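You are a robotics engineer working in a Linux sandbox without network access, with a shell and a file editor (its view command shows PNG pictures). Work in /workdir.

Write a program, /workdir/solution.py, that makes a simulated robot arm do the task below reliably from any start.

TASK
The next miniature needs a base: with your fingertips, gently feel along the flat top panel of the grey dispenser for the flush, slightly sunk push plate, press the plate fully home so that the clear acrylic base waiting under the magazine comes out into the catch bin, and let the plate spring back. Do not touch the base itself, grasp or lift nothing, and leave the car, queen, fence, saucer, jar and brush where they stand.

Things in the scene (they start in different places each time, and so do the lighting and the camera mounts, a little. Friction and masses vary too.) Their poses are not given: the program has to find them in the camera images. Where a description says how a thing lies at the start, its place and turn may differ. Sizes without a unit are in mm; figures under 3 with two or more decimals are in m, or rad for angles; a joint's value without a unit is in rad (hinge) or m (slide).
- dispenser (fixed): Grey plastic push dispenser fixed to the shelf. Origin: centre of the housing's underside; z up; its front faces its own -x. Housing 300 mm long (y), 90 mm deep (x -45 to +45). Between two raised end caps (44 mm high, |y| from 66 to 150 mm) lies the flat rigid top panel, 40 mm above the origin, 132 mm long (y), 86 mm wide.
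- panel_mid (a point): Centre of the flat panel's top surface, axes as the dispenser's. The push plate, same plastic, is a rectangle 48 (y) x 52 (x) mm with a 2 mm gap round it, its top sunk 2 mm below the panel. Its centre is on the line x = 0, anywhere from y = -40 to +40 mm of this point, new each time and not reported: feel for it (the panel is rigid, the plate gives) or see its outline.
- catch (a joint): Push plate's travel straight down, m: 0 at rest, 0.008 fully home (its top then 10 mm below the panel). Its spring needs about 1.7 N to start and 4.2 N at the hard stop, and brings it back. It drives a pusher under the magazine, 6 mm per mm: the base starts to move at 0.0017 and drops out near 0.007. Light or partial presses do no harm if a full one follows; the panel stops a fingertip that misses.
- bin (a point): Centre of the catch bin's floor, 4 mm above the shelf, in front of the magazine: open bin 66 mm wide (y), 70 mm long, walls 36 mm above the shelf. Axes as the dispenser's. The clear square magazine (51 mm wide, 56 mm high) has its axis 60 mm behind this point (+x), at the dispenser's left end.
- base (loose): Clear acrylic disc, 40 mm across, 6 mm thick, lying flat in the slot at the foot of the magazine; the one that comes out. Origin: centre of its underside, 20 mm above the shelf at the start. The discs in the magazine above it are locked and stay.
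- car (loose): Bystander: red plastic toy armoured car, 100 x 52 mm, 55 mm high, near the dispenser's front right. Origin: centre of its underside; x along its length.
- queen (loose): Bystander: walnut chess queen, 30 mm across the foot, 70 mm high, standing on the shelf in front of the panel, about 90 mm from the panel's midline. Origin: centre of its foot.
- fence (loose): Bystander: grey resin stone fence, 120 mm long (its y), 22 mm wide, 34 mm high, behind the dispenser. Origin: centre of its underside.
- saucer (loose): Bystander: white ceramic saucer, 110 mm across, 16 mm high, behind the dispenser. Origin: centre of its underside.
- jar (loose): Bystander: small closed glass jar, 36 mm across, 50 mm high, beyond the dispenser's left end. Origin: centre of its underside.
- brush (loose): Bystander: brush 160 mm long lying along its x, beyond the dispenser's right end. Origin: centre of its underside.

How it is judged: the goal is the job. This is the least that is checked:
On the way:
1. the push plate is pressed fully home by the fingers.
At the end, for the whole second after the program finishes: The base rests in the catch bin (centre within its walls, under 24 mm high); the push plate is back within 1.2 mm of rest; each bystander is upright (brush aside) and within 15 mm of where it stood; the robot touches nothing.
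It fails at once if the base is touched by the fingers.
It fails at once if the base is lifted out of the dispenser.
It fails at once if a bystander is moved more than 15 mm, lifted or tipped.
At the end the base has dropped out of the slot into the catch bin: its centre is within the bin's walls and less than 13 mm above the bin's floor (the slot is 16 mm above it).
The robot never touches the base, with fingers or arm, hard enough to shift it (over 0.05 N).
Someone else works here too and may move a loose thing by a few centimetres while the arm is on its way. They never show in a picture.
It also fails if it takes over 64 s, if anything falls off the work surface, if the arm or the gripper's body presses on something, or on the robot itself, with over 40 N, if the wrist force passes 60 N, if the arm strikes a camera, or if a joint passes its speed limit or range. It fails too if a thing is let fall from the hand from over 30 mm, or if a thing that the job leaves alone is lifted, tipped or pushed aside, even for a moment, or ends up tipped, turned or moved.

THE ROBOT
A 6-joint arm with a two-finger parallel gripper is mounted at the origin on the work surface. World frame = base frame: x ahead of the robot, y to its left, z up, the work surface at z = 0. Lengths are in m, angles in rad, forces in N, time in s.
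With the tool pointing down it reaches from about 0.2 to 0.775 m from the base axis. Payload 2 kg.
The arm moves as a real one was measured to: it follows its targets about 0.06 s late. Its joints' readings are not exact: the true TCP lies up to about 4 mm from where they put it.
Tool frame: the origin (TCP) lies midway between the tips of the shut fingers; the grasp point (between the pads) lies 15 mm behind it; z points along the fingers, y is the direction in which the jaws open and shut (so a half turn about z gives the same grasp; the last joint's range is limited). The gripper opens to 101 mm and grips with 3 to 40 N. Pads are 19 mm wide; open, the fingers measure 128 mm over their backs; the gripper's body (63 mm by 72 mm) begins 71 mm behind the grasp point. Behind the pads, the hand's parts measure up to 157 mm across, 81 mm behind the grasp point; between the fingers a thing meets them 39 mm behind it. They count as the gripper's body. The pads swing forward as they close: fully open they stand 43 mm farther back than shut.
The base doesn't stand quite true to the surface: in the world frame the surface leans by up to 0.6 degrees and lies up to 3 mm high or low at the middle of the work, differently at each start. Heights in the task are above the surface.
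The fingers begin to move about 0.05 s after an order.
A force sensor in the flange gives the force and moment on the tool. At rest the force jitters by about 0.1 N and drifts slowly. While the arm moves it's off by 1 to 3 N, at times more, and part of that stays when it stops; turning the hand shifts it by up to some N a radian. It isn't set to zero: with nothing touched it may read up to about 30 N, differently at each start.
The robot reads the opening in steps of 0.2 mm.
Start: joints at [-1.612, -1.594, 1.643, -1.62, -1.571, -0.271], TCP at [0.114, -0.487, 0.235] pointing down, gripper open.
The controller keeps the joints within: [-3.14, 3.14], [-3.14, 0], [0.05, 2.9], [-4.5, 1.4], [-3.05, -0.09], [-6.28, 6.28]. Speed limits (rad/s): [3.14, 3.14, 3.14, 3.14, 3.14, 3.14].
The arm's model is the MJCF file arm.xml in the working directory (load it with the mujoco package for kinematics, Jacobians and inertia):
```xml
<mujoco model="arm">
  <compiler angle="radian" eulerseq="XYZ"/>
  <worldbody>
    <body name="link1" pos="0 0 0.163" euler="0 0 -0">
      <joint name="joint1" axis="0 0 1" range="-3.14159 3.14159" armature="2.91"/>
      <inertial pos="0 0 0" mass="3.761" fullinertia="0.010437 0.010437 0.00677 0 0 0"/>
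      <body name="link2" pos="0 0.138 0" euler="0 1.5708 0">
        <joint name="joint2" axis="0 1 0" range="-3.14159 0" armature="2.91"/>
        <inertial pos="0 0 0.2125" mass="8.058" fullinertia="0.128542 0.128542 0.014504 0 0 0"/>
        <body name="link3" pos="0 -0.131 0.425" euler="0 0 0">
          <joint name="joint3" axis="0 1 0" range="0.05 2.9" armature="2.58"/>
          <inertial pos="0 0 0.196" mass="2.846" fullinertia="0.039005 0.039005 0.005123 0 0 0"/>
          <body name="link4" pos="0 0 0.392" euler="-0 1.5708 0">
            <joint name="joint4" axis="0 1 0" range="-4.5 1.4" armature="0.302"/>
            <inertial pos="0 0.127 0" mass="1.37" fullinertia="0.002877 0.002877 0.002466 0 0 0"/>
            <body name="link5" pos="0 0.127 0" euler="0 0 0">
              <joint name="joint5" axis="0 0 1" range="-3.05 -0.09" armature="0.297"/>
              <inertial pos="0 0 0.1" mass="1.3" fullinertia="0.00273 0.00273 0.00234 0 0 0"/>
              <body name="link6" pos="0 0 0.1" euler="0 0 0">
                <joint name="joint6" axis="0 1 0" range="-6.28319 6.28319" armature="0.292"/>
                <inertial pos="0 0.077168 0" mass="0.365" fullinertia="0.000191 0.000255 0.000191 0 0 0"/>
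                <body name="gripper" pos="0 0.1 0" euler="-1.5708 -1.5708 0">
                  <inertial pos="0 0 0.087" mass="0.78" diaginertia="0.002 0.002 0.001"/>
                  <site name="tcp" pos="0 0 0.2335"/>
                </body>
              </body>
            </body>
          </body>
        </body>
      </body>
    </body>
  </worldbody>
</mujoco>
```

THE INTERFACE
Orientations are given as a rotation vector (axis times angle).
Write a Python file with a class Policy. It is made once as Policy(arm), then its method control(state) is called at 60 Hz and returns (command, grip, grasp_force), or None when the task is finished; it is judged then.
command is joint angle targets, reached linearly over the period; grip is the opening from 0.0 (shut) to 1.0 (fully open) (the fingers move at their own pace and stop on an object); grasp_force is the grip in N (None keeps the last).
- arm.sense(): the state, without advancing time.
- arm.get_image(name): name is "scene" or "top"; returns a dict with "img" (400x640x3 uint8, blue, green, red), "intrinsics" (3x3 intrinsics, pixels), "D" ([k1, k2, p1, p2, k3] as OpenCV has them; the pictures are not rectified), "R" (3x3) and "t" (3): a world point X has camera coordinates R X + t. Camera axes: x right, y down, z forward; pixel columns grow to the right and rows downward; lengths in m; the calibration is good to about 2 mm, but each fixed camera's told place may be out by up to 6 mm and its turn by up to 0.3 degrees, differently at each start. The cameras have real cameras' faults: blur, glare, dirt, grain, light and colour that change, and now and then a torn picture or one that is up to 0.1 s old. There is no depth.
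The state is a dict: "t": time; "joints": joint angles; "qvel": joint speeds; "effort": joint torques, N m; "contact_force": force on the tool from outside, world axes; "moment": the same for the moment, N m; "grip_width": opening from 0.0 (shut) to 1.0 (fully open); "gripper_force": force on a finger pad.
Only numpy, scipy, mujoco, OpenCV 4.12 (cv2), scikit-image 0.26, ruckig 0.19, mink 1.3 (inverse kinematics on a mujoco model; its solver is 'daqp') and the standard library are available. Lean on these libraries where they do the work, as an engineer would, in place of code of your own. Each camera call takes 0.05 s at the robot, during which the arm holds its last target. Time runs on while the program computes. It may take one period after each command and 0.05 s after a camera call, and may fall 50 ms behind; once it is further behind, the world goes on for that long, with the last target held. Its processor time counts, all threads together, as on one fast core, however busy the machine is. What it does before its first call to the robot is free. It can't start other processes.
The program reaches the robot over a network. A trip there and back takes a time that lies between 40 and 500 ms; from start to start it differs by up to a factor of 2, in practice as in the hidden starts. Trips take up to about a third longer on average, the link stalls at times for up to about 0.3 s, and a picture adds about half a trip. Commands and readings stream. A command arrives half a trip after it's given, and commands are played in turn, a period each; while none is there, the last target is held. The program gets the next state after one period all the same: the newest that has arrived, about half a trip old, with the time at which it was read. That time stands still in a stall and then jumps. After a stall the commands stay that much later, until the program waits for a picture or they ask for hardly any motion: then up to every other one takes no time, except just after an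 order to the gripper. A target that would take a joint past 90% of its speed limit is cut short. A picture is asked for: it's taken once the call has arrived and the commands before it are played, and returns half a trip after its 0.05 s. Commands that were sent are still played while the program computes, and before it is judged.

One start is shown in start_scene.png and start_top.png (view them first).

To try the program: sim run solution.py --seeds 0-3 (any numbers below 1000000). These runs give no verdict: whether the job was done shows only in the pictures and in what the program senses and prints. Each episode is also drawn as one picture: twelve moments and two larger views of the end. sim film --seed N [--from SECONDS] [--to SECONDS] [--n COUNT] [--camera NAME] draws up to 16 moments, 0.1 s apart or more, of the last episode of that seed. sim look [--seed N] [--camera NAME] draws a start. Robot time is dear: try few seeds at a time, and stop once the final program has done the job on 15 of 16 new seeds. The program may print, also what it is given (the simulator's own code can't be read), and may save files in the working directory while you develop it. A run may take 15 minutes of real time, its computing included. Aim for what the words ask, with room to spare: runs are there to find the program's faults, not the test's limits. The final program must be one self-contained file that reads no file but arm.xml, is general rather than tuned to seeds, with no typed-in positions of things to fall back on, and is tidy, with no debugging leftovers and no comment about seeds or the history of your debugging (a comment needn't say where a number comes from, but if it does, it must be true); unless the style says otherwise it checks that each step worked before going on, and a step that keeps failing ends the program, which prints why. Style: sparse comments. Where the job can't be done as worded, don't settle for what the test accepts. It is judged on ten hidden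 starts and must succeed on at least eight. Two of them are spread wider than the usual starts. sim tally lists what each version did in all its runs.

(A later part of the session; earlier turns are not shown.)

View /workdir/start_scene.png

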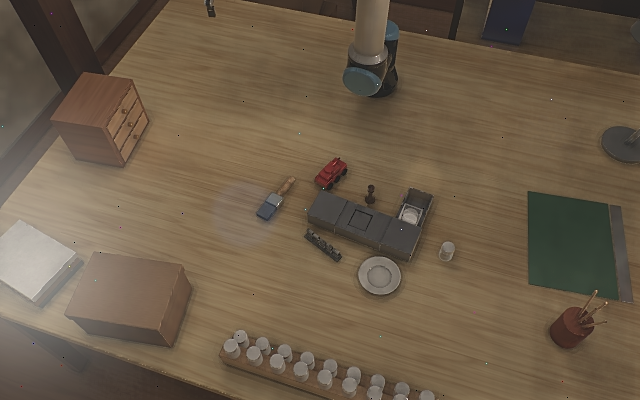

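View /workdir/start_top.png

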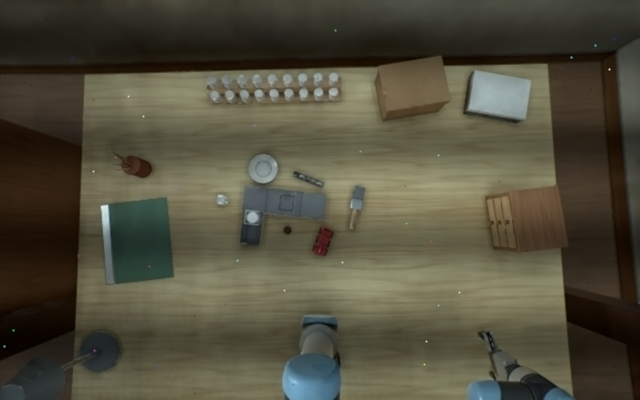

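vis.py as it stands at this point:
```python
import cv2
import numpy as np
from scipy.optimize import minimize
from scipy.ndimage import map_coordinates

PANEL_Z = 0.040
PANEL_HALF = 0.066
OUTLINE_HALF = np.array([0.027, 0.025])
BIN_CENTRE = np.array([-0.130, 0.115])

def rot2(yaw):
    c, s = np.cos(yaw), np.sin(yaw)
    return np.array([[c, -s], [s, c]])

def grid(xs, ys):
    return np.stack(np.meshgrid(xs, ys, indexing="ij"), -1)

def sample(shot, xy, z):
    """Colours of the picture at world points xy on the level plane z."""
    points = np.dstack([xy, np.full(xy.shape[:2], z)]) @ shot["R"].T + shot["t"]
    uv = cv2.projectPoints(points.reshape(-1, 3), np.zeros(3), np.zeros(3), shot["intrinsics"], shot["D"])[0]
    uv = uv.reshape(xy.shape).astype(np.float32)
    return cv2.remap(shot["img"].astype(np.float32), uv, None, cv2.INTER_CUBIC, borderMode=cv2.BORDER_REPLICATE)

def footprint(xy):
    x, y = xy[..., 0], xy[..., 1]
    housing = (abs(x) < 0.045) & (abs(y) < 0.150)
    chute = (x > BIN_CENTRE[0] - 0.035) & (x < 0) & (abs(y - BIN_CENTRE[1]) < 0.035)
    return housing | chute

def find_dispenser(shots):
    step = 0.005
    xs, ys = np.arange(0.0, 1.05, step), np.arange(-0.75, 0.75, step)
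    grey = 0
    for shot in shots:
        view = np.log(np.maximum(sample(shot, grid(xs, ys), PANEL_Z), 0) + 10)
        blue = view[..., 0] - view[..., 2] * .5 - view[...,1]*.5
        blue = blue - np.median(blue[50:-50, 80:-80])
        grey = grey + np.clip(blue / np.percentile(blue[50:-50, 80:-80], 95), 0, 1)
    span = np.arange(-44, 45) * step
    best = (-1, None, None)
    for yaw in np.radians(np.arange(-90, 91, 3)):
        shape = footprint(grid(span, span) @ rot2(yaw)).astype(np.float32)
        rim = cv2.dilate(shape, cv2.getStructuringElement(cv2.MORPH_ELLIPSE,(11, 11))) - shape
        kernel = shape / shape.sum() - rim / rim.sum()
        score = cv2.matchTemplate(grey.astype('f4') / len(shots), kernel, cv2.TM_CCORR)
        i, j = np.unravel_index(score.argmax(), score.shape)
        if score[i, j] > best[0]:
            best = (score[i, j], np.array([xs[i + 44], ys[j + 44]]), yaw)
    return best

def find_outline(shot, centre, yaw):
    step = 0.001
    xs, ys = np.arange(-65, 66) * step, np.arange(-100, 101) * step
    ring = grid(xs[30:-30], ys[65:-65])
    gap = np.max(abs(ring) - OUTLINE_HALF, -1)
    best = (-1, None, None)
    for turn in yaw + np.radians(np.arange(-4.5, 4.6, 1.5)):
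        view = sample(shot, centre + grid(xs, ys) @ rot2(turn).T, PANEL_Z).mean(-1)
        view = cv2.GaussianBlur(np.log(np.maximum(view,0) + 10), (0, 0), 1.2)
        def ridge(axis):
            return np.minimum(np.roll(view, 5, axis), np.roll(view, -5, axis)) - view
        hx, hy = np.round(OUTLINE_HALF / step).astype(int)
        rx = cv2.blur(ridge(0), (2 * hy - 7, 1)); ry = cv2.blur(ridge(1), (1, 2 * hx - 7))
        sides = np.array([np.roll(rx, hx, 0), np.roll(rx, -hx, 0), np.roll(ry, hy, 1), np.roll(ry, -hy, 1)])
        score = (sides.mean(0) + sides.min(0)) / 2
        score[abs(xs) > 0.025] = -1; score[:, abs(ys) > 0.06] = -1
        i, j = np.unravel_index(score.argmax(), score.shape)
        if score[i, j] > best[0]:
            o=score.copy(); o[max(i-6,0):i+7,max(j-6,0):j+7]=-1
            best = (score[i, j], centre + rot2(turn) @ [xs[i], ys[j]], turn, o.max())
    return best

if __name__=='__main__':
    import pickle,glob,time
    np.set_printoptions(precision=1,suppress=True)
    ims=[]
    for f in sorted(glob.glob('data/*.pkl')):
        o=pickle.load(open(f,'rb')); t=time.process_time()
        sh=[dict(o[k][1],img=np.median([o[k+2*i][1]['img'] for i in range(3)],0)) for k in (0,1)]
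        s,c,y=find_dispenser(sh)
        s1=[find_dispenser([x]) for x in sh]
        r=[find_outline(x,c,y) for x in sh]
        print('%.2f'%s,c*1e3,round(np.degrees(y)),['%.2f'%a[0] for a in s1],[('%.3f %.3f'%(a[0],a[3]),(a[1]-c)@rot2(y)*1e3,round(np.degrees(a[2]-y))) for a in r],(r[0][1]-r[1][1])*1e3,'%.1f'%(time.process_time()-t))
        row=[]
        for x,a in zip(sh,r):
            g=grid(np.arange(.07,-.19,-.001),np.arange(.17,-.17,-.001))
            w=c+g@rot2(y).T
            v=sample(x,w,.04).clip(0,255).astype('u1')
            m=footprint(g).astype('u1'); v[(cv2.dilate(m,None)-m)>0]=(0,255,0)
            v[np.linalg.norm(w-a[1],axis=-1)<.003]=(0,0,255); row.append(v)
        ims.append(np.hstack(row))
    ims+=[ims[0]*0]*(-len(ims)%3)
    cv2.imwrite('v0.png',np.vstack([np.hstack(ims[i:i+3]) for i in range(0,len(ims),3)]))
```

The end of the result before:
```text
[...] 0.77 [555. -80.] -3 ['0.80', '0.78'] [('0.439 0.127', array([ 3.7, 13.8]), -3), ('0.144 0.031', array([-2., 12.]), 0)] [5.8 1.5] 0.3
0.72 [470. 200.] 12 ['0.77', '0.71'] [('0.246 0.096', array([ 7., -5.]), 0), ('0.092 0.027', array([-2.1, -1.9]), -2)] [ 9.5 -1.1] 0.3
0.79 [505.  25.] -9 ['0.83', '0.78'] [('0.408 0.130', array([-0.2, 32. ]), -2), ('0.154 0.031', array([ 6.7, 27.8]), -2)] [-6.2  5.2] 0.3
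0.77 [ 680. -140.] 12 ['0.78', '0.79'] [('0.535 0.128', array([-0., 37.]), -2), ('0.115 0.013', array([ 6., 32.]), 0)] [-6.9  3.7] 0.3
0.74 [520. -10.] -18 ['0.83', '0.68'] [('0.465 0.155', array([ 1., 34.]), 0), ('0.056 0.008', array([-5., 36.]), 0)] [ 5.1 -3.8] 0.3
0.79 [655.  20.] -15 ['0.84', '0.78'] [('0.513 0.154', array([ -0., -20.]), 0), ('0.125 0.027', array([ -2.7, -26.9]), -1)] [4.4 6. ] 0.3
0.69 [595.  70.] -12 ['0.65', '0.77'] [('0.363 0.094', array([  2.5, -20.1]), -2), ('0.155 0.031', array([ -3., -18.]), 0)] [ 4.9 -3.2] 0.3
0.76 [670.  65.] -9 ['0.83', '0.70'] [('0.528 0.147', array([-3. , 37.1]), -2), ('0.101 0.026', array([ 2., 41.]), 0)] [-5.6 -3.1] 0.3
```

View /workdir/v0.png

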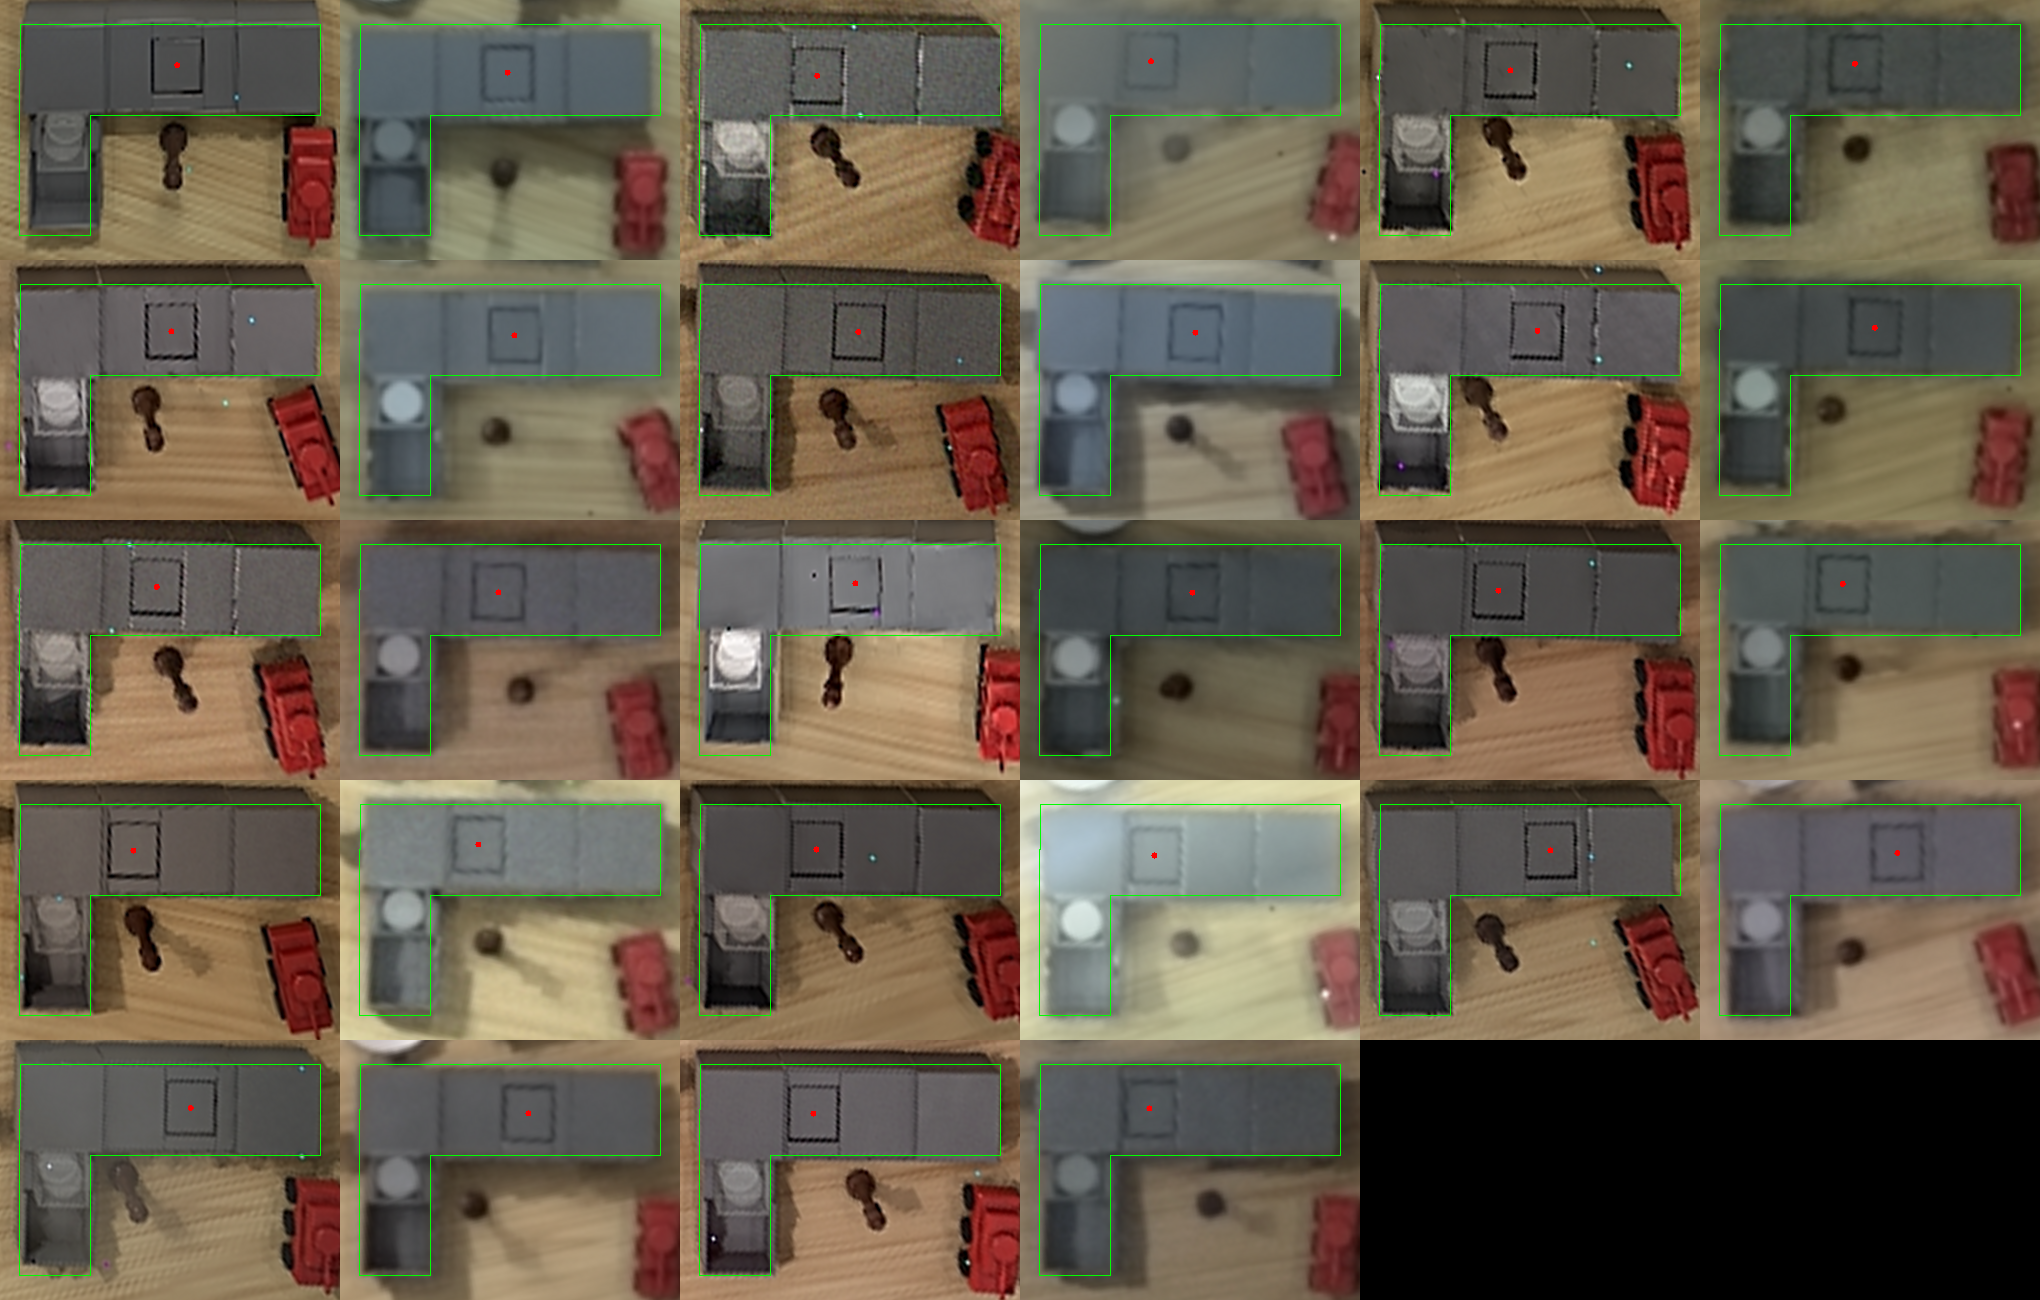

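```bash
cd /workdir; python - <<'E'
v=open('vis.py').read().split("if __name__")[0]
open('exp.py','w').write(v+'''
import mujoco, mink, pickle, time
from ruckig import Ruckig, InputParameter, Trajectory
from scipy.spatial.transform import Rotation
DT=1/60
class Policy:
    def __init__(s, arm):
        s.arm=arm
        s.model=mujoco.MjModel.from_xml_path('arm.xml')
        s.cfg=mink.Configuration(s.model)
        s.task=mink.FrameTask('tcp','site',1.0,1.0)
        s.steps=s.run(); s.q=None; s.log=[]; s.tag=''
    def fk(s,q):
        s.cfg.update(q); return s.cfg.get_transform_frame_to_world('tcp','site').translation().copy()
    def ik(s,p,q):
        s.cfg.update(q)
        s.task.set_target(mink.SE3.from_rotation_and_translation(s.hand,np.array(p)))
        for _ in range(100):
            if np.linalg.norm(s.task.compute_error(s.cfg))<1e-6: break
            v=mink.solve_ik(s.cfg,[s.task],1.,'daqp',1e-6)
            s.cfg.integrate_inplace(v/max(1,abs(v).max()/.2),1.)
        return s.cfg.q.copy()
    def prof(s,a,b,v,acc):
        n=len(a); i=InputParameter(n); i.current_position=list(a); i.target_position=list(b)
        i.max_velocity=[v]*n; i.max_acceleration=[acc]*n; i.max_jerk=[acc*6]*n
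        t=Trajectory(n); Ruckig(n).calculate(i,t)
        return [np.array(t.at_time(min(x,t.duration))[0]) for x in np.arange(DT,t.duration+DT,DT)]
    def line(s,p,v=.12):
        for x in s.prof(s.fk(s.q),p,v,.4):
            s.q=s.ik(x,s.q); yield
    def wait(s,T):
        for _ in range(int(T*60)): yield
    def probe(s,zmin,v,F):
        yield from s.wait(.8)
        f0=np.mean([l[4][2] for l in s.log[-10:]])
        p=s.fk(s.q)
        while p[2]>zmin and s.st['contact_force'][2]-f0<F:
            p[2]=max(p[2]-v*DT,min(p[2],s.fk(s.st['joints'])[2]-.002)); s.q=s.ik(p,s.q); yield
        yield from s.wait(1)
    def control(s,st):
        s.st=st
        if s.q is None: s.q=st['joints'].copy()
        try: next(s.steps)
        except StopIteration:
            pickle.dump((s.log,s.sh,s.after,s.pose),open('/workdir/logs/%d.pkl'%(time.time()*1e6),'wb')); return None
        s.log.append((st['t'],s.tag,s.fk(s.q),s.fk(st['joints']),st['contact_force'],st['moment'],st['grip_width']))
        return s.q,0.,20.
    def run(s):
        sh=s.sh=[s.arm.get_image(n) for n in ('scene','top')]
        _,c,y=find_dispenser(sh); r=[find_outline(x,c,y) for x in sh]
        p=np.mean([a[1] for a in r],0); y=np.mean([y]+[a[2] for a in r]); s.pose=(c,y,p)
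        ax=rot2(y)[:,1]; side=-np.sign((p-c)@ax+1e-9); t=p+ax*side*.033
        s.cfg.update(s.q); print(s.cfg.get_transform_frame_to_world('tcp','site').rotation().as_matrix().round(2))
        goals=[]
        for yy in (y,y+np.pi):
            s.hand=mink.SO3.from_z_radians(yy)@mink.SO3.from_x_radians(np.pi)
            q0=s.q.copy(); q0[0]=np.arctan2(t[1],t[0])
            g=s.ik([*t,.2],q0); goals.append((abs(g-s.q).max()+abs(g[5]-s.q[5]),g,s.hand))
        _,g,s.hand=min(goals,key=lambda a:a[0]); print(g)
        for s.q in s.prof(s.q,g,1.,1.5): yield
        yield from s.line([*t,.052]); s.tag='panel'
        yield from s.probe(.025,.003,4.)
        s.tag='move'
        z=s.fk(s.st['joints'])[2]
        yield from s.line([*t,z+.004]); yield from s.line([*p,z+.004],.05); s.tag='plate'
        yield from s.probe(z-.014,.003,8.)
        s.tag='up'
        yield from s.line([*p,z+.004],.005); yield from s.wait(.8); s.tag='away'
        yield from s.line([*p,.2])
        g=s.q.copy(); g[0]-=.6
        for s.q in s.prof(s.q,g,1.,1.5): yield
        s.after=[s.arm.get_image(n) for n in ('scene','top')]
''')
E
mkdir -p logs; sim run exp.py --seeds 0-2
cat > plot.py <<'E'
import pickle,glob,sys,numpy as np,cv2
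try:
    import matplotlib; print('mpl')
except: print('nompl')
for f in sorted(glob.glob('logs/*.pkl'))[-int(sys.argv[1]):]:
    L=pickle.load(open(f,'rb'))[0]; print(f)
    f0=None
    for l in L[::10]:
        if l[1] in('panel','plate','up','move'):
            if f0 is None: f0=l[4]
            print('%.2f %s %.2f %.2f'%(l[0],l[1],l[2][2]*1e3,l[3][2]*1e3),(l[4]-f0).round(1))
E
python plot.py 2
```

```text
seed 0: ran (27.81 s, 0.15 s of it while the program computed)
  peaks (forces smoothed over 0.04 s; joint_speed as a share of its limit): {'wrist_N': 26.3, 'joint_speed': 0.32}
  printed:
    [[ 0.23 -0.97 -0.  ]
     [-0.97 -0.23  0.  ]
     [-0.    0.   -1.  ]]
    [-0.29128977 -1.4462831   1.57729055 -1.70181131 -1.57079266  0.04905311]
seed 1: ran (28.69 s, 0.16 s of it while the program computed)
  peaks (forces smoothed over 0.04 s; joint_speed as a share of its limit): {'wrist_N': 21.88, 'joint_speed': 0.32}
  printed:
    [[ 0.23 -0.97 -0.  ]
     [-0.97 -0.23  0.  ]
     [-0.    0.   -1.  ]]
    [-0.11603313 -1.33302321  1.44175936 -1.67953823 -1.57079302 -0.44764201]
seed 2: ran (28.61 s, 0.16 s of it while the program computed)
  peaks (forces smoothed over 0.04 s; joint_speed as a share of its limit): {'wrist_N': 27.58, 'joint_speed': 0.32}
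  printed:
    [[ 0.23 -0.97 -0.  ]
     [-0.97 -0.23  0.  ]
     [-0.    0.   -1.  ]]
    [-0.16318496 -1.45144491  1.58313904 -1.70249824 -1.57079268  0.11607139]
seed 0 drawn, picture: /workdir/pics/film_17_0.png
seed 1 drawn, picture: /workdir/pics/film_17_1.png
seed 2 drawn, picture: /workdir/pics/film_17_2.png
3 run
nompl
logs/1799219360357761.pkl
4.91 panel 52.00 55.52 [0. 0. 0.]
5.08 panel 52.00 51.94 [-0.4 -0.1  0.3]
5.24 panel 52.00 51.99 [-0.6 -0.   0.6]
5.39 panel 52.00 52.00 [-0.6 -0.   0.6]
5.58 panel 51.95 52.00 [-0.5  0.   0.3]
5.74 panel 51.45 52.00 [-0.4  0.1  0.6]
5.91 panel 50.95 51.96 [-0.6  0.1  0.6]
6.08 panel 50.45 51.50 [-0.6  0.1  0.6]
6.24 panel 49.95 51.00 [-0.6  0.3  0.3]
6.41 panel 49.45 50.50 [-0.3  0.2  0.4]
6.58 panel 48.95 50.00 [-0.5  0.1  0.4]
6.72 panel 48.45 49.55 [-0.2  0.2  0.7]
6.89 panel 47.95 49.05 [-0.5  0.2  0.8]
7.06 panel 47.45 48.57 [-0.6  0.3  0.5]
7.24 panel 46.95 48.03 [-0.3  0.5  0.4]
7.41 panel 46.45 47.52 [-0.6  0.2  0.6]
7.58 panel 45.95 47.02 [-0.2  0.3  0.4]
7.74 panel 45.45 46.52 [-0.2  0.4  0.5]
7.91 panel 44.95 46.02 [-0.1  0.4  0.5]
8.07 panel 44.45 45.51 [0.1 0.6 0.5]
8.24 panel 43.95 45.02 [-0.2  0.3  0.8]
8.39 panel 43.45 44.56 [-0.4  0.   0.8]
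8.57 panel 42.95 44.04 [-0.2  0.3  0.7]
8.74 panel 42.45 43.52 [-0.3  0.1  0.8]
8.90 panel 41.95 43.06 [-1.8  0.5  3.6]
9.07 panel 41.95 42.98 [-6.1  1.4 12.8]
9.23 panel 41.95 42.89 [-10.1   2.2  20.6]
9.41 panel 41.95 42.90 [-10.    2.3  20. ]
9.57 panel 41.95 42.91 [-9.9  2.2 20.1]
9.74 panel 41.95 42.91 [-10.3   2.2  20. ]
9.90 panel 41.95 42.91 [-10.    2.3  19.8]
10.05 move 43.58 42.91 [-10.    2.1  19.8]
10.23 move 46.76 42.91 [-9.9  2.1 19.8]
10.40 move 46.90 43.63 [-0.6  0.3  0.4]
10.56 move 46.90 46.63 [-0.6  0.3  0.7]
10.73 move 46.90 46.92 [-0.6 -0.2  0.2]
10.91 move 46.90 46.91 [ 0.1 -0.4  0.3]
11.06 move 46.90 46.90 [-0.2 -0.2  0.4]
11.23 move 46.90 46.90 [-0.7  0.3  0.3]
11.41 plate 46.90 46.91 [-0.3 -0.3 -0.1]
11.57 plate 46.90 46.89 [-0.5  0.   0.3]
11.72 plate 46.90 46.89 [-0.5 -0.   0.4]
11.91 plate 46.90 46.90 [-0.6 -0.1  0.4]
12.06 plate 46.80 46.90 [-0.3  0.1  0.3]
12.24 plate 46.30 46.90 [-0.4  0.   0.1]
12.41 plate 45.80 46.82 [-0.7  0.1  0.2]
12.57 plate 45.30 46.35 [-0.3  0.1  0.5]
12.72 plate 44.80 45.89 [-0.4  0.2  0.4]
12.90 plate 44.30 45.37 [-0.2  0.3  0.5]
13.04 plate 43.80 44.94 [-0.1  0.   0.7]
13.22 plate 43.30 44.40 [-0.3 -0.2  0.6]
13.41 plate 42.80 43.85 [-0.5 -0.2  0.5]
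13.57 plate 42.30 43.36 [-0.5 -0.1  0.4]
13.74 plate 41.80 42.87 [-0.4 -0.1  0.6]
13.91 plate 41.30 42.37 [-0.5  0.1  0.8]
14.07 plate 40.80 41.87 [-0.5  0.2  0.7]
14.22 plate 40.30 41.42 [-0.5  0.4  0.7]
14.40 plate 39.80 40.97 [-1.1  0.1  2.1]
14.57 plate 39.30 40.46 [-1.4  0.1  2.5]
14.74 plate 38.80 39.97 [-1.4  0.2  2.2]
14.90 plate 38.30 39.50 [-1.7  0.1  2.7]
15.06 plate 37.80 39.04 [-1.6  0.6  2.9]
15.24 plate 37.30 38.50 [-1.6  0.4  3.2]
15.38 plate 36.80 38.08 [-1.9  0.1  3.2]
15.57 plate 36.30 37.54 [-1.8  0.1  3.4]
15.74 plate 35.80 37.02 [-1.6  0.3  3.7]
15.91 plate 35.30 36.53 [-2.   0.8  3.7]
16.07 plate 34.80 36.04 [-2.1  0.6  4.1]
16.24 plate 34.30 35.56 [-2.3  0.5  4.4]
16.40 plate 33.80 35.09 [-2.7  0.5  4.4]
16.57 plate 33.30 34.58 [-2.   0.9  4.2]
16.74 plate 32.80 34.19 [-2.3  0.7  4.3]
16.89 plate 32.30 33.75 [-1.9  0.5  4.2]
17.06 plate 31.80 33.25 [-2.4  0.8  5.9]
17.24 plate 31.65 33.07 [-6.6  1.4 14. ]
17.38 plate 31.65 32.95 [-9.3  1.6 19.3]
17.57 plate 31.65 32.84 [-12.1   1.9  24.1]
17.74 plate 31.65 32.85 [-12.    1.9  23.9]
17.90 plate 31.65 32.85 [-12.    2.   23.9]
18.07 plate 31.65 32.86 [-11.8   1.9  23.9]
18.24 up 32.01 32.86 [-11.8   1.8  23.7]
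18.41 up 32.84 32.86 [-11.8   1.9  23.8]
18.57 up 33.67 32.99 [-9.1  1.4 17.3]
18.73 up 34.51 33.23 [-3.6  0.8  6.1]
18.91 up 35.34 33.82 [-2.1  0.3  4. ]
19.06 up 36.17 34.56 [-2.2  0.1  3.9]
19.24 up 37.01 35.45 [-2.4  0.7  3.6]
19.40 up 37.84 36.20 [-2.2  0.1  2.9]
19.57 up 38.67 37.06 [-1.5  0.6  2.9]
19.74 up 39.51 37.88 [-1.8  0.5  2.8]
19.89 up 40.34 38.62 [-1.7  0.5  2.6]
20.07 up 41.17 39.52 [-1.3  0.7  2.2]
20.24 up 42.01 40.34 [-1.4  0.5  2.1]
20.41 up 42.84 41.16 [-1.3  0.5  1.7]
20.57 up 43.67 41.90 [-0.1  0.1  0.1]
20.73 up 44.51 42.69 [-0.3  0.3 -0. ]
20.90 up 45.34 43.55 [-0.2  0.1  0. ]
21.06 up 46.17 44.35 [-0.4 -0.   0.2]
21.24 up 46.89 45.22 [-0.3  0.1  0.4]
21.38 up 46.90 45.89 [-0.5  0.2  0.7]
21.57 up 46.90 46.84 [-0.3  0.5  0.2]
21.73 up 46.90 46.90 [-0.3  0.4 -0.1]
21.91 up 46.90 46.90 [-0.3  0.4  0. ]
22.07 up 46.90 46.90 [-0.4  0.4 -0. ]
logs/1799219361710435.pkl
4.99 panel 52.00 54.37 [0. 0. 0.]
5.17 panel 52.00 51.91 [0.2 0.7 0.3]
5.33 panel 52.00 51.99 [0.2 0.9 0.3]
5.47 panel 52.00 52.00 [0.1 0.8 0.3]
5.67 panel 51.95 51.99 [0.1 0.6 0.6]
5.83 panel 51.45 52.00 [0.2 0.6 0.5]
5.98 panel 50.95 51.90 [-0.   0.5  0.5]
6.17 panel 50.45 51.35 [0.1 0.4 0.3]
6.32 panel 49.95 50.97 [-0.2  0.6  0.1]
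6.50 panel 49.45 50.42 [0.1 0.5 0.3]
6.67 panel 48.95 49.92 [0.1 0.6 0.6]
6.82 panel 48.45 49.47 [0.2 0.8 0.1]
7.00 panel 47.95 48.92 [0.4 0.8 0.3]
7.14 panel 47.45 48.50 [0.4 0.6 0.4]
7.33 panel 46.95 47.92 [0.1 0.6 0.3]
7.50 panel 46.45 47.42 [0.  0.6 0.6]
7.65 panel 45.95 46.97 [0.2 0.4 0.3]
7.83 panel 45.45 46.42 [0.1 0.5 0.5]
8.00 panel 44.95 45.92 [0.3 0.5 0.7]
8.17 panel 44.45 45.42 [0.4 0.5 0.5]
8.32 panel 43.95 44.95 [0.3 0.5 0.6]
8.47 panel 43.45 44.49 [0.3 0.4 0.3]
8.67 panel 42.95 43.92 [-0.1  0.6  0.5]
8.83 panel 42.45 43.42 [0.  0.5 0.7]
9.00 panel 41.95 42.92 [0.1 0.4 0.5]
9.16 panel 41.45 42.44 [0.2 0.3 0.6]
9.33 panel 40.95 41.92 [0.1 0.6 0.5]
9.48 panel 40.45 41.47 [0.2 0.6 0.4]
9.67 panel 39.95 40.92 [0.3 0.6 0.4]
9.82 panel 39.45 40.47 [0.1 0.6 0.6]
9.99 panel 39.05 40.09 [-2.4  0.4  5.1]
10.16 panel 39.05 40.00 [-5.8  0.3 12.3]
10.33 panel 39.05 39.97 [-7.9  0.5 16.1]
10.50 panel 39.05 39.96 [-8.   0.4 16. ]
10.66 panel 39.05 39.96 [-7.8  0.6 16.1]
10.83 panel 39.05 39.96 [-7.7  0.2 15.8]
11.00 move 39.06 39.97 [-7.8  0.3 15.9]
11.14 move 41.47 39.96 [-7.7  0.5 16. ]
11.32 move 43.95 40.01 [-5.9  0.4 12.4]
11.49 move 43.96 41.91 [ 0.4  0.2 -0.1]
11.66 move 43.96 44.01 [0.4 0.3 0. ]
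11.82 move 43.96 43.98 [ 0.1  0.8 -0.1]
11.98 move 43.96 43.97 [ 0.5  0.  -0.1]
12.15 move 43.96 43.96 [ 0.4  0.3 -0.3]
12.33 plate 43.96 43.97 [0.6 0.1 0.1]
12.50 plate 43.96 43.96 [0.  0.6 0.5]
12.67 plate 43.96 43.94 [-0.   0.9  0.4]
12.82 plate 43.96 43.96 [-0.1  1.1  0.5]
12.99 plate 43.96 43.97 [0.1 1.  0.5]
13.17 plate 43.76 43.97 [-0.1  1.1  0.5]
13.33 plate 43.26 43.97 [-0.1  1.   0.5]
13.49 plate 42.76 43.72 [-0.   1.   0.4]
13.67 plate 42.26 43.21 [0.3 0.9 0.4]
13.83 plate 41.76 42.71 [0.4 0.7 0.1]
13.99 plate 41.26 42.26 [0.4 0.9 0.2]
14.17 plate 40.76 41.73 [0.3 0.8 0.4]
14.33 plate 40.26 41.23 [0.1 0.6 0.2]
14.49 plate 39.76 40.76 [0.1 0.8 0.3]
14.66 plate 39.26 40.26 [0.1 0.9 0. ]
14.83 plate 38.76 39.73 [0.2 0.8 0.2]
15.00 plate 38.26 39.24 [0.2 0.6 0.2]
15.17 plate 37.76 38.73 [-0.1  0.5  0.2]
15.33 plate 37.26 38.24 [ 0.1  0.5 -0.1]
15.49 plate 36.76 37.85 [-0.4  0.4  1.6]
15.65 plate 36.26 37.38 [-0.7  0.4  1.6]
15.83 plate 35.76 36.97 [-0.9  0.5  1.8]
16.00 plate 35.26 36.47 [-1.1  0.3  1.9]
16.17 plate 34.76 36.00 [-1.2  0.5  2.5]
16.33 plate 34.26 35.50 [-1.3  0.5  2.7]
16.50 plate 33.76 35.01 [-1.5  0.3  2.8]
16.67 plate 33.26 34.52 [-1.6  0.4  3. ]
16.83 plate 32.76 34.03 [-1.7  0.4  2.9]
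16.99 plate 32.26 33.56 [-1.8  0.4  3.3]
17.17 plate 31.76 33.04 [-1.9  0.4  3.6]
17.32 plate 31.26 32.60 [-1.9  0.5  3.8]
17.50 plate 30.76 32.06 [-1.9  0.6  3.8]
17.67 plate 30.26 31.56 [-2.   0.6  3.8]
17.81 plate 29.76 31.14 [-2.   0.7  4.1]
18.00 plate 29.26 30.58 [-1.9  0.9  4.2]
18.17 plate 28.76 30.09 [-2.   0.6  4.4]
18.32 plate 28.51 29.89 [-5.   0.7 11. ]
18.50 plate 28.51 29.74 [-8.3  0.8 17.2]
18.67 plate 28.51 29.67 [-9.7  0.8 19.8]
18.82 plate 28.51 29.68 [-9.5  0.8 19.9]
18.99 plate 28.51 29.67 [-9.5  1.  19.7]
19.17 plate 28.51 29.68 [-9.7  0.8 19.8]
19.33 up 28.70 29.68 [-9.8  0.8 19.9]
19.48 up 29.54 29.68 [-9.5  1.1 19.7]
19.67 up 30.37 29.81 [-7.3  0.7 13.9]
19.83 up 31.20 30.05 [-2.7  0.4  4.4]
20.00 up 32.04 30.65 [-2.1  0.6  3.8]
20.17 up 32.87 31.45 [-2.   0.5  3.3]
20.32 up 33.70 32.23 [-1.8  0.5  3. ]
20.49 up 34.54 33.04 [-1.4  0.5  2.6]
20.67 up 35.37 33.90 [-1.2  0.2  2.5]
20.83 up 36.20 34.73 [-1.2 -0.2  2.5]
20.98 up 37.04 35.42 [-0.9  0.2  2. ]
21.17 up 37.87 36.37 [-0.7  0.2  1.7]
21.33 up 38.70 37.19 [-0.5  0.4  1.5]
21.49 up 39.54 37.97 [-0.6  0.4  1.1]
21.67 up 40.37 38.76 [0.1 0.3 0.1]
21.83 up 41.20 39.59 [0.4 0.5 0.2]
21.99 up 42.04 40.38 [ 0.1  0.3 -0.2]
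22.15 up 42.87 41.17 [ 0.2  0.5 -0.2]
22.32 up 43.70 42.04 [ 0.2  0.5 -0.5]
22.50 up 43.96 42.92 [ 0.   0.4 -0. ]
22.65 up 43.96 43.67 [-0.1  0.4 -0.1]
22.82 up 43.96 43.98 [0.3 0.5 0. ]
23.00 up 43.96 43.96 [ 0.2  0.5 -0.1]
23.14 up 43.96 43.97 [0.3 0.8 0.1]
```

View /workdir/pics/film_17_0.png

```bash
cd /workdir; cat > ba.py <<'E'
from vis import *
import pickle,glob
rows=[]
for f in sorted(glob.glob('logs/*.pkl')):
    _,sh,af,(c,y,p)=pickle.load(open(f,'rb'))
    g=grid(np.arange(-.03,-.19,-.0005),np.arange(.18,.05,-.0005))
    rows.append(np.hstack([sample(x,c+g@rot2(y).T,.01).clip(0,255).astype('u1') for x in (sh[0],af[0],sh[1],af[1])]))
cv2.imwrite('v0.png',np.vstack(rows))
E
python ba.py
```

View /workdir/v0.png

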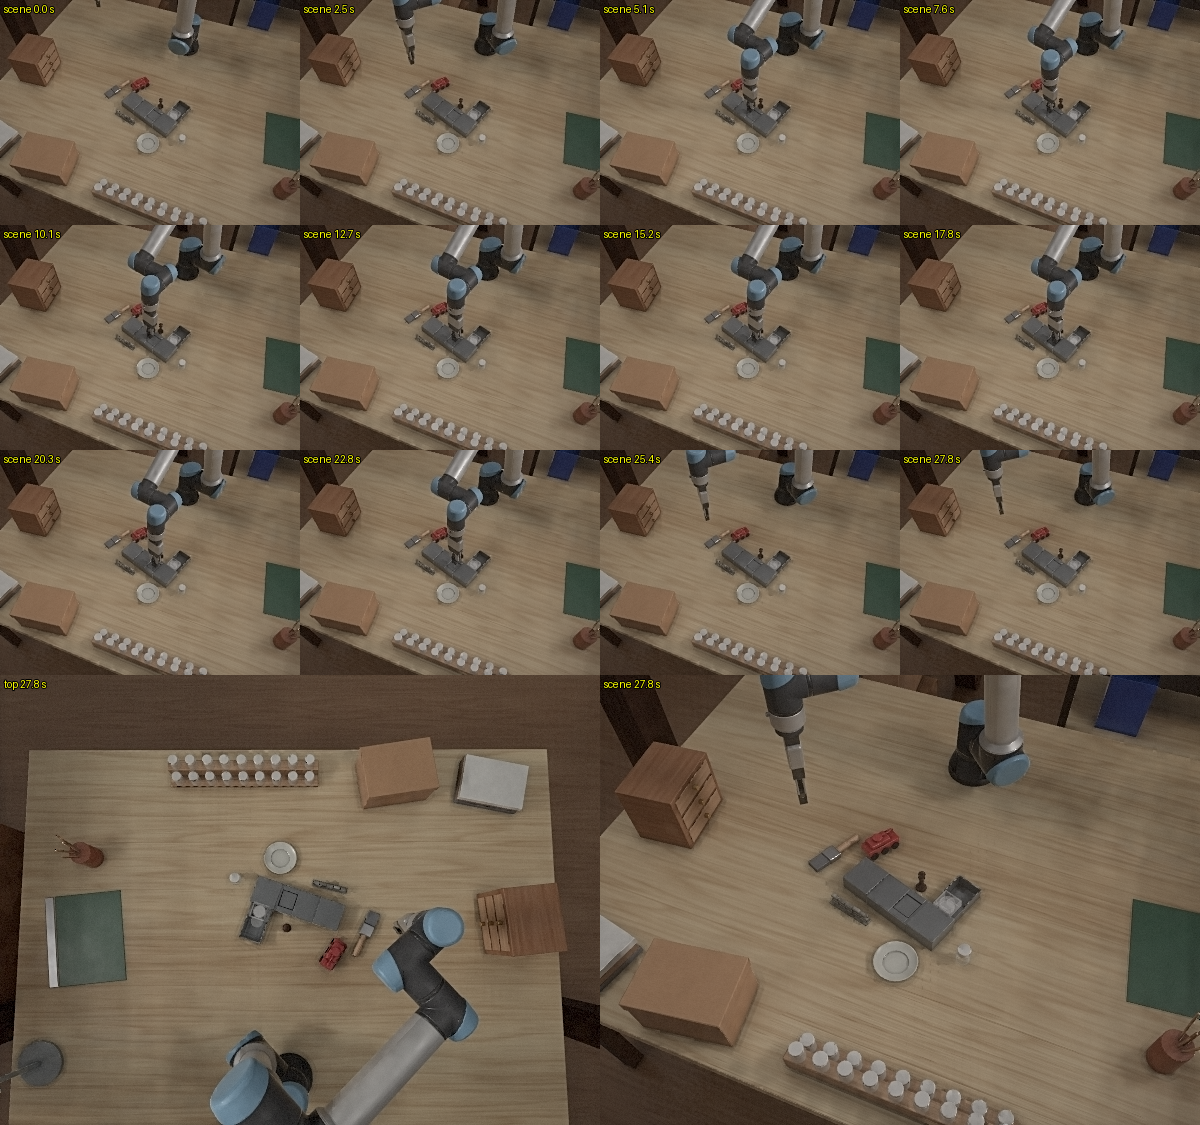

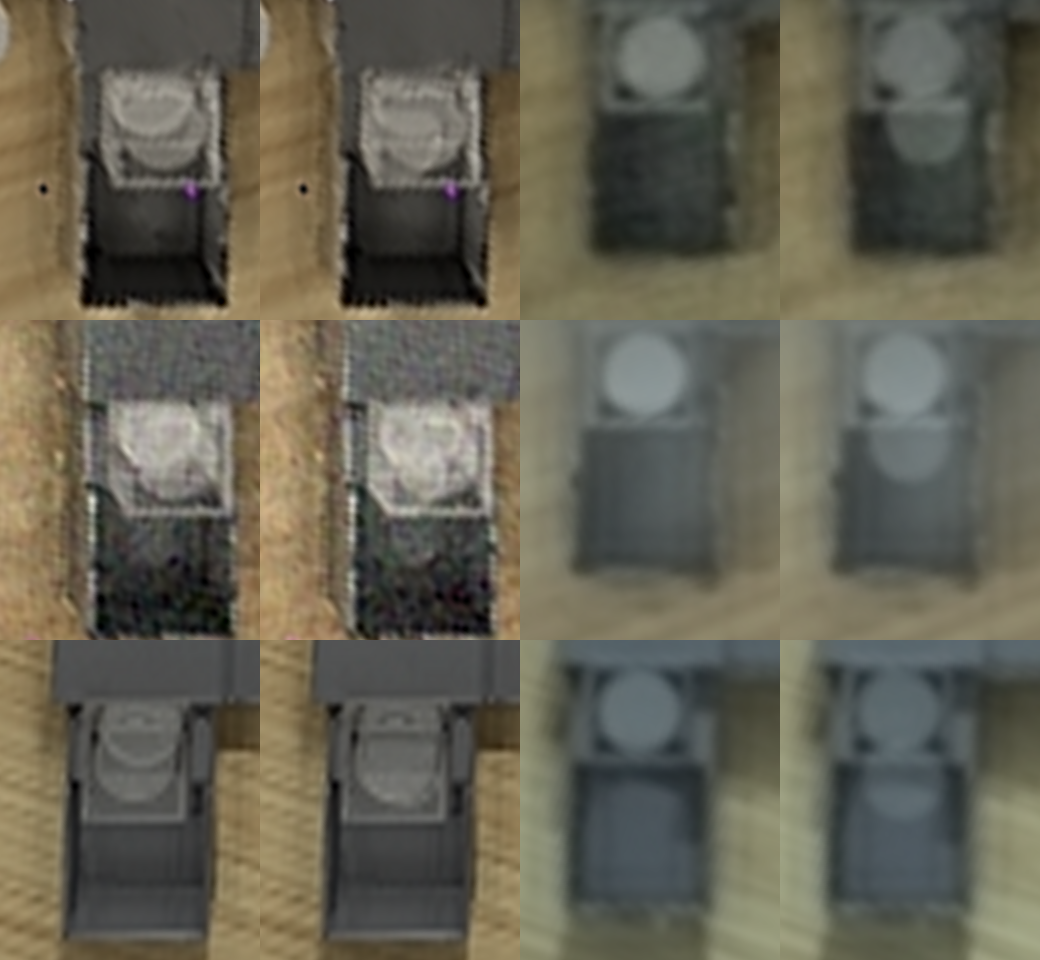

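```bash
cd /workdir; sim film --seed 0 --from 26 --to 27 --n 1 --camera top; sim film --seed 0 --from 26 --to 27 --n 1 --camera side;  sim film --seed 0 --from 26 --to 27 --n 1 --camera scene; python -c "
import cv2,glob
for f in sorted(glob.glob('pics/*')): print(f,cv2.imread(f).shape)"
```

```text
picture: /workdir/pics/part_0_0.png
picture: /workdir/pics/part_1_0.png
pics/film_17_0.png (1125, 1200, 3)
pics/film_17_1.png (1125, 1200, 3)
pics/film_17_2.png (1125, 1200, 3)
pics/look_1.png (400, 640, 3)
pics/part_0_0.png (450, 1200, 3)
pics/part_1_0.png (450, 1200, 3)
refused: cameras: scene, top
```

```bash
cd /workdir; mkdir -p old; mv logs/* old/; python - <<'E'
s=open('exp.py').read()
s=s.replace("""        yield from s.probe(z-.014,.003,8.)
""","""        yield from s.line([*p,z-.0035],.01); yield from s.wait(.7); s.tag='fast'
        i=InputParameter(1); i.current_position=[z-.0035]; i.target_position=[z-.0100]; i.max_velocity=[VV]; i.max_acceleration=[AA]; i.max_jerk=[200.]
        T=Trajectory(1); Ruckig(1).calculate(i,T)
        for x in np.arange(DT,T.duration+DT,DT):
            s.q=s.ik([*p,T.at_time(min(x,T.duration))[0][0]],s.q); yield
        yield from s.wait(.8); s.tag='home'
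        yield from s.line([*p,z-.0104],.002); yield from s.wait(.5)
""").replace("s.after=[s.arm.get_image(n) for n in ('scene','top')]","s.after=[dict(s.arm.get_image(n),img=np.mean([s.arm.get_image(n)['img'] for _ in range(3)],0)) for n in ('scene','top')]")
for k,(v,a) in enumerate([(.025,1.),(.05,1.5)]):
    open('exp%d.py'%k,'w').write(s.replace('VV',str(v)).replace('AA',str(a)))
E
sim run exp0.py --seeds 1-2 | grep -E "seed|peaks"; sim run exp1.py --seeds 1-2| grep -E "seed|peaks"; python ba.py; python - <<'E'
import pickle,glob,numpy as np
for f in sorted(glob.glob('/workdir/logs/*.pkl'))[1::2]:
    L=pickle.load(open(f,'rb'))[0]; print(f)
    F=[l for l in L if l[1]=='fast']; f0=[l for l in L if l[1]=='plate'][0][4]
    for l in F[:42]+[l for l in L if l[1]=='up'][:1]: print('%.3f %s %.2f %.2f'%(l[0],l[1],l[2][2]*1e3,l[3][2]*1e3),(l[4]-f0).round(1))
E
```

View /workdir/v0.png

```text
seed 1: ran (27.27 s, 0.16 s of it while the program computed)
  peaks (forces smoothed over 0.04 s; joint_speed as a share of its limit): {'wrist_N': 17.68, 'joint_speed': 0.32}
seed 2: ran (27.28 s, 0.16 s of it while the program computed)
  peaks (forces smoothed over 0.04 s; joint_speed as a share of its limit): {'wrist_N': 25.18, 'joint_speed': 0.32}
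seed 1 drawn, picture: /workdir/pics/film_19_1.png
seed 2 drawn, picture: /workdir/pics/film_19_2.png
seed 1: ran (27.17 s, 0.16 s of it while the program computed)
  peaks (forces smoothed over 0.04 s; joint_speed as a share of its limit): {'wrist_N': 17.68, 'joint_speed': 0.32}
seed 2: ran (27.25 s, 0.16 s of it while the program computed)
  peaks (forces smoothed over 0.04 s; joint_speed as a share of its limit): {'wrist_N': 25.18, 'joint_speed': 0.32}
seed 1 drawn, picture: /workdir/pics/film_21_1.png
seed 2 drawn, picture: /workdir/pics/film_21_2.png
/workdir/logs/1799219480029853.pkl
13.900 fast 36.36 36.59 [-0.8  0.4  2.5]
13.917 fast 36.01 36.58 [-0.8  0.4  2.6]
13.933 fast 35.59 36.58 [-0.8  0.3  2.6]
13.950 fast 35.17 36.58 [-0.8  0.2  2.6]
13.958 fast 34.76 36.58 [-0.9  0.2  2.4]
13.975 fast 34.34 36.58 [-0.5  0.   2.6]
13.992 fast 33.92 36.58 [-0.5  0.2  2.5]
14.017 fast 33.51 36.58 [-0.7  0.2  2.3]
14.025 fast 33.09 36.58 [-0.5  0.1  2.4]
14.033 fast 32.67 36.58 [-0.7  0.5  2.4]
14.050 fast 32.26 36.58 [-0.6  0.4  2.4]
14.083 fast 31.84 36.58 [-0.7  0.4  2.6]
14.100 fast 31.42 36.58 [-1.   0.4  2.5]
14.117 fast 31.01 36.58 [-0.7  0.1  2.4]
14.133 fast 30.59 36.58 [-0.9  0.3  2.4]
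14.150 fast 30.18 36.58 [-0.7  0.2  2.5]
14.167 fast 29.97 36.55 [-0.9  0.1  3. ]
14.175 fast 29.96 36.52 [-1.2  0.3  3.2]
14.192 fast 29.96 36.39 [-1.4  0.1  3.8]
14.217 fast 29.96 36.03 [-1.4  0.2  2.9]
14.233 fast 29.96 35.70 [-1.6  0.2  3.4]
14.242 fast 29.96 35.52 [-1.6  0.4  3.9]
14.242 fast 29.96 35.52 [-1.6  0.4  3.9]
14.258 fast 29.96 35.13 [-1.7 -0.2  3.7]
14.275 fast 29.96 34.72 [-1.6  0.2  3.5]
14.308 fast 29.96 33.94 [-1.4  0.1  3.4]
14.333 fast 29.96 33.39 [-2.  -0.1  3.8]
14.350 fast 29.96 33.01 [-2.1 -0.1  4.5]
14.350 fast 29.96 33.01 [-2.1 -0.1  4.5]
14.367 fast 29.96 32.61 [-2.3  0.1  4.2]
14.383 fast 29.96 32.20 [-2.3 -0.   4. ]
14.417 fast 29.96 31.38 [-1.7  0.2  3.6]
14.425 fast 29.96 31.18 [-1.3  0.1  4.6]
14.442 fast 29.96 30.82 [-1.9  0.3  3.2]
14.458 fast 29.96 30.54 [-1.3  0.5  2.8]
14.475 fast 29.96 30.33 [-1.2  0.4  3.2]
14.492 fast 29.96 30.22 [-1.3  0.2  4. ]
14.517 fast 29.96 30.16 [-1.7  0.3  3.9]
14.533 fast 29.96 30.15 [-1.8  0.1  4. ]
14.550 fast 29.96 30.14 [-1.9  0.2  4. ]
14.567 fast 29.96 30.15 [-2.1  0.1  4.1]
14.583 fast 29.96 30.16 [-2.1  0.2  4. ]
15.758 up 29.57 29.98 [-3.4  0.2  7. ]
/workdir/logs/1799219503366820.pkl
13.900 fast 36.34 36.59 [-0.8  0.4  2.5]
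13.917 fast 35.80 36.58 [-0.8  0.4  2.6]
13.933 fast 34.99 36.58 [-0.8  0.3  2.6]
13.950 fast 34.15 36.58 [-0.8  0.2  2.6]
13.958 fast 33.32 36.58 [-0.9  0.2  2.4]
13.975 fast 32.49 36.58 [-0.5  0.   2.6]
13.992 fast 31.65 36.58 [-0.5  0.2  2.5]
14.017 fast 30.82 36.58 [-0.7  0.2  2.3]
14.025 fast 30.19 36.58 [-0.5  0.1  2.4]
14.033 fast 29.97 36.58 [-0.7  0.5  2.4]
14.050 fast 29.96 36.58 [-0.6  0.4  2.4]
14.083 fast 29.96 36.58 [-0.7  0.4  2.6]
14.100 fast 29.96 36.58 [-1.   0.4  2.5]
14.117 fast 29.96 36.58 [-0.7  0.1  2.4]
14.133 fast 29.96 36.58 [-0.9  0.3  2.4]
14.150 fast 29.96 36.58 [-0.7  0.2  2.5]
14.167 fast 29.96 36.54 [-1.   0.1  3.1]
14.175 fast 29.96 36.50 [-1.5  0.3  3.6]
14.192 fast 29.96 36.30 [-2.   0.1  4.5]
14.217 fast 29.96 35.67 [-2.5  0.1  5.4]
14.233 fast 29.96 35.05 [-2.6  0.2  4.9]
14.242 fast 29.96 34.71 [-1.9  0.4  4.3]
14.242 fast 29.96 34.71 [-1.9  0.4  4.3]
14.258 fast 29.96 33.94 [-2.  -0.4  4.8]
14.275 fast 29.96 33.14 [-2.1  0.1  4.5]
14.308 fast 29.96 31.65 [-0.8  0.   3.3]
14.333 fast 29.96 30.84 [-0.4 -0.2  3.1]
14.350 fast 29.96 30.49 [-0.2 -0.1  3.3]
14.350 fast 29.96 30.49 [-0.2 -0.1  3.3]
14.367 fast 29.96 30.28 [-0.7  0.   3.5]
14.383 fast 29.96 30.18 [-1.1 -0.1  3.8]
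14.417 fast 29.96 30.12 [-1.6  0.   3.9]
14.425 fast 29.96 30.13 [-1.4  0.   4. ]
14.442 fast 29.96 30.14 [-1.8  0.1  3.8]
14.458 fast 29.96 30.16 [-1.8  0.2  3.9]
14.475 fast 29.96 30.17 [-1.8  0.2  4. ]
14.492 fast 29.96 30.18 [-1.7  0.1  4.4]
14.517 fast 29.96 30.20 [-1.9  0.1  4.1]
14.533 fast 29.96 30.20 [-1.9  0.   4.1]
14.550 fast 29.96 30.21 [-1.9  0.1  4.1]
14.567 fast 29.96 30.21 [-2.1 -0.   4.2]
14.583 fast 29.96 30.21 [-2.1  0.1  4. ]
15.633 up 29.57 30.00 [-3.1  0.1  6.6]
```

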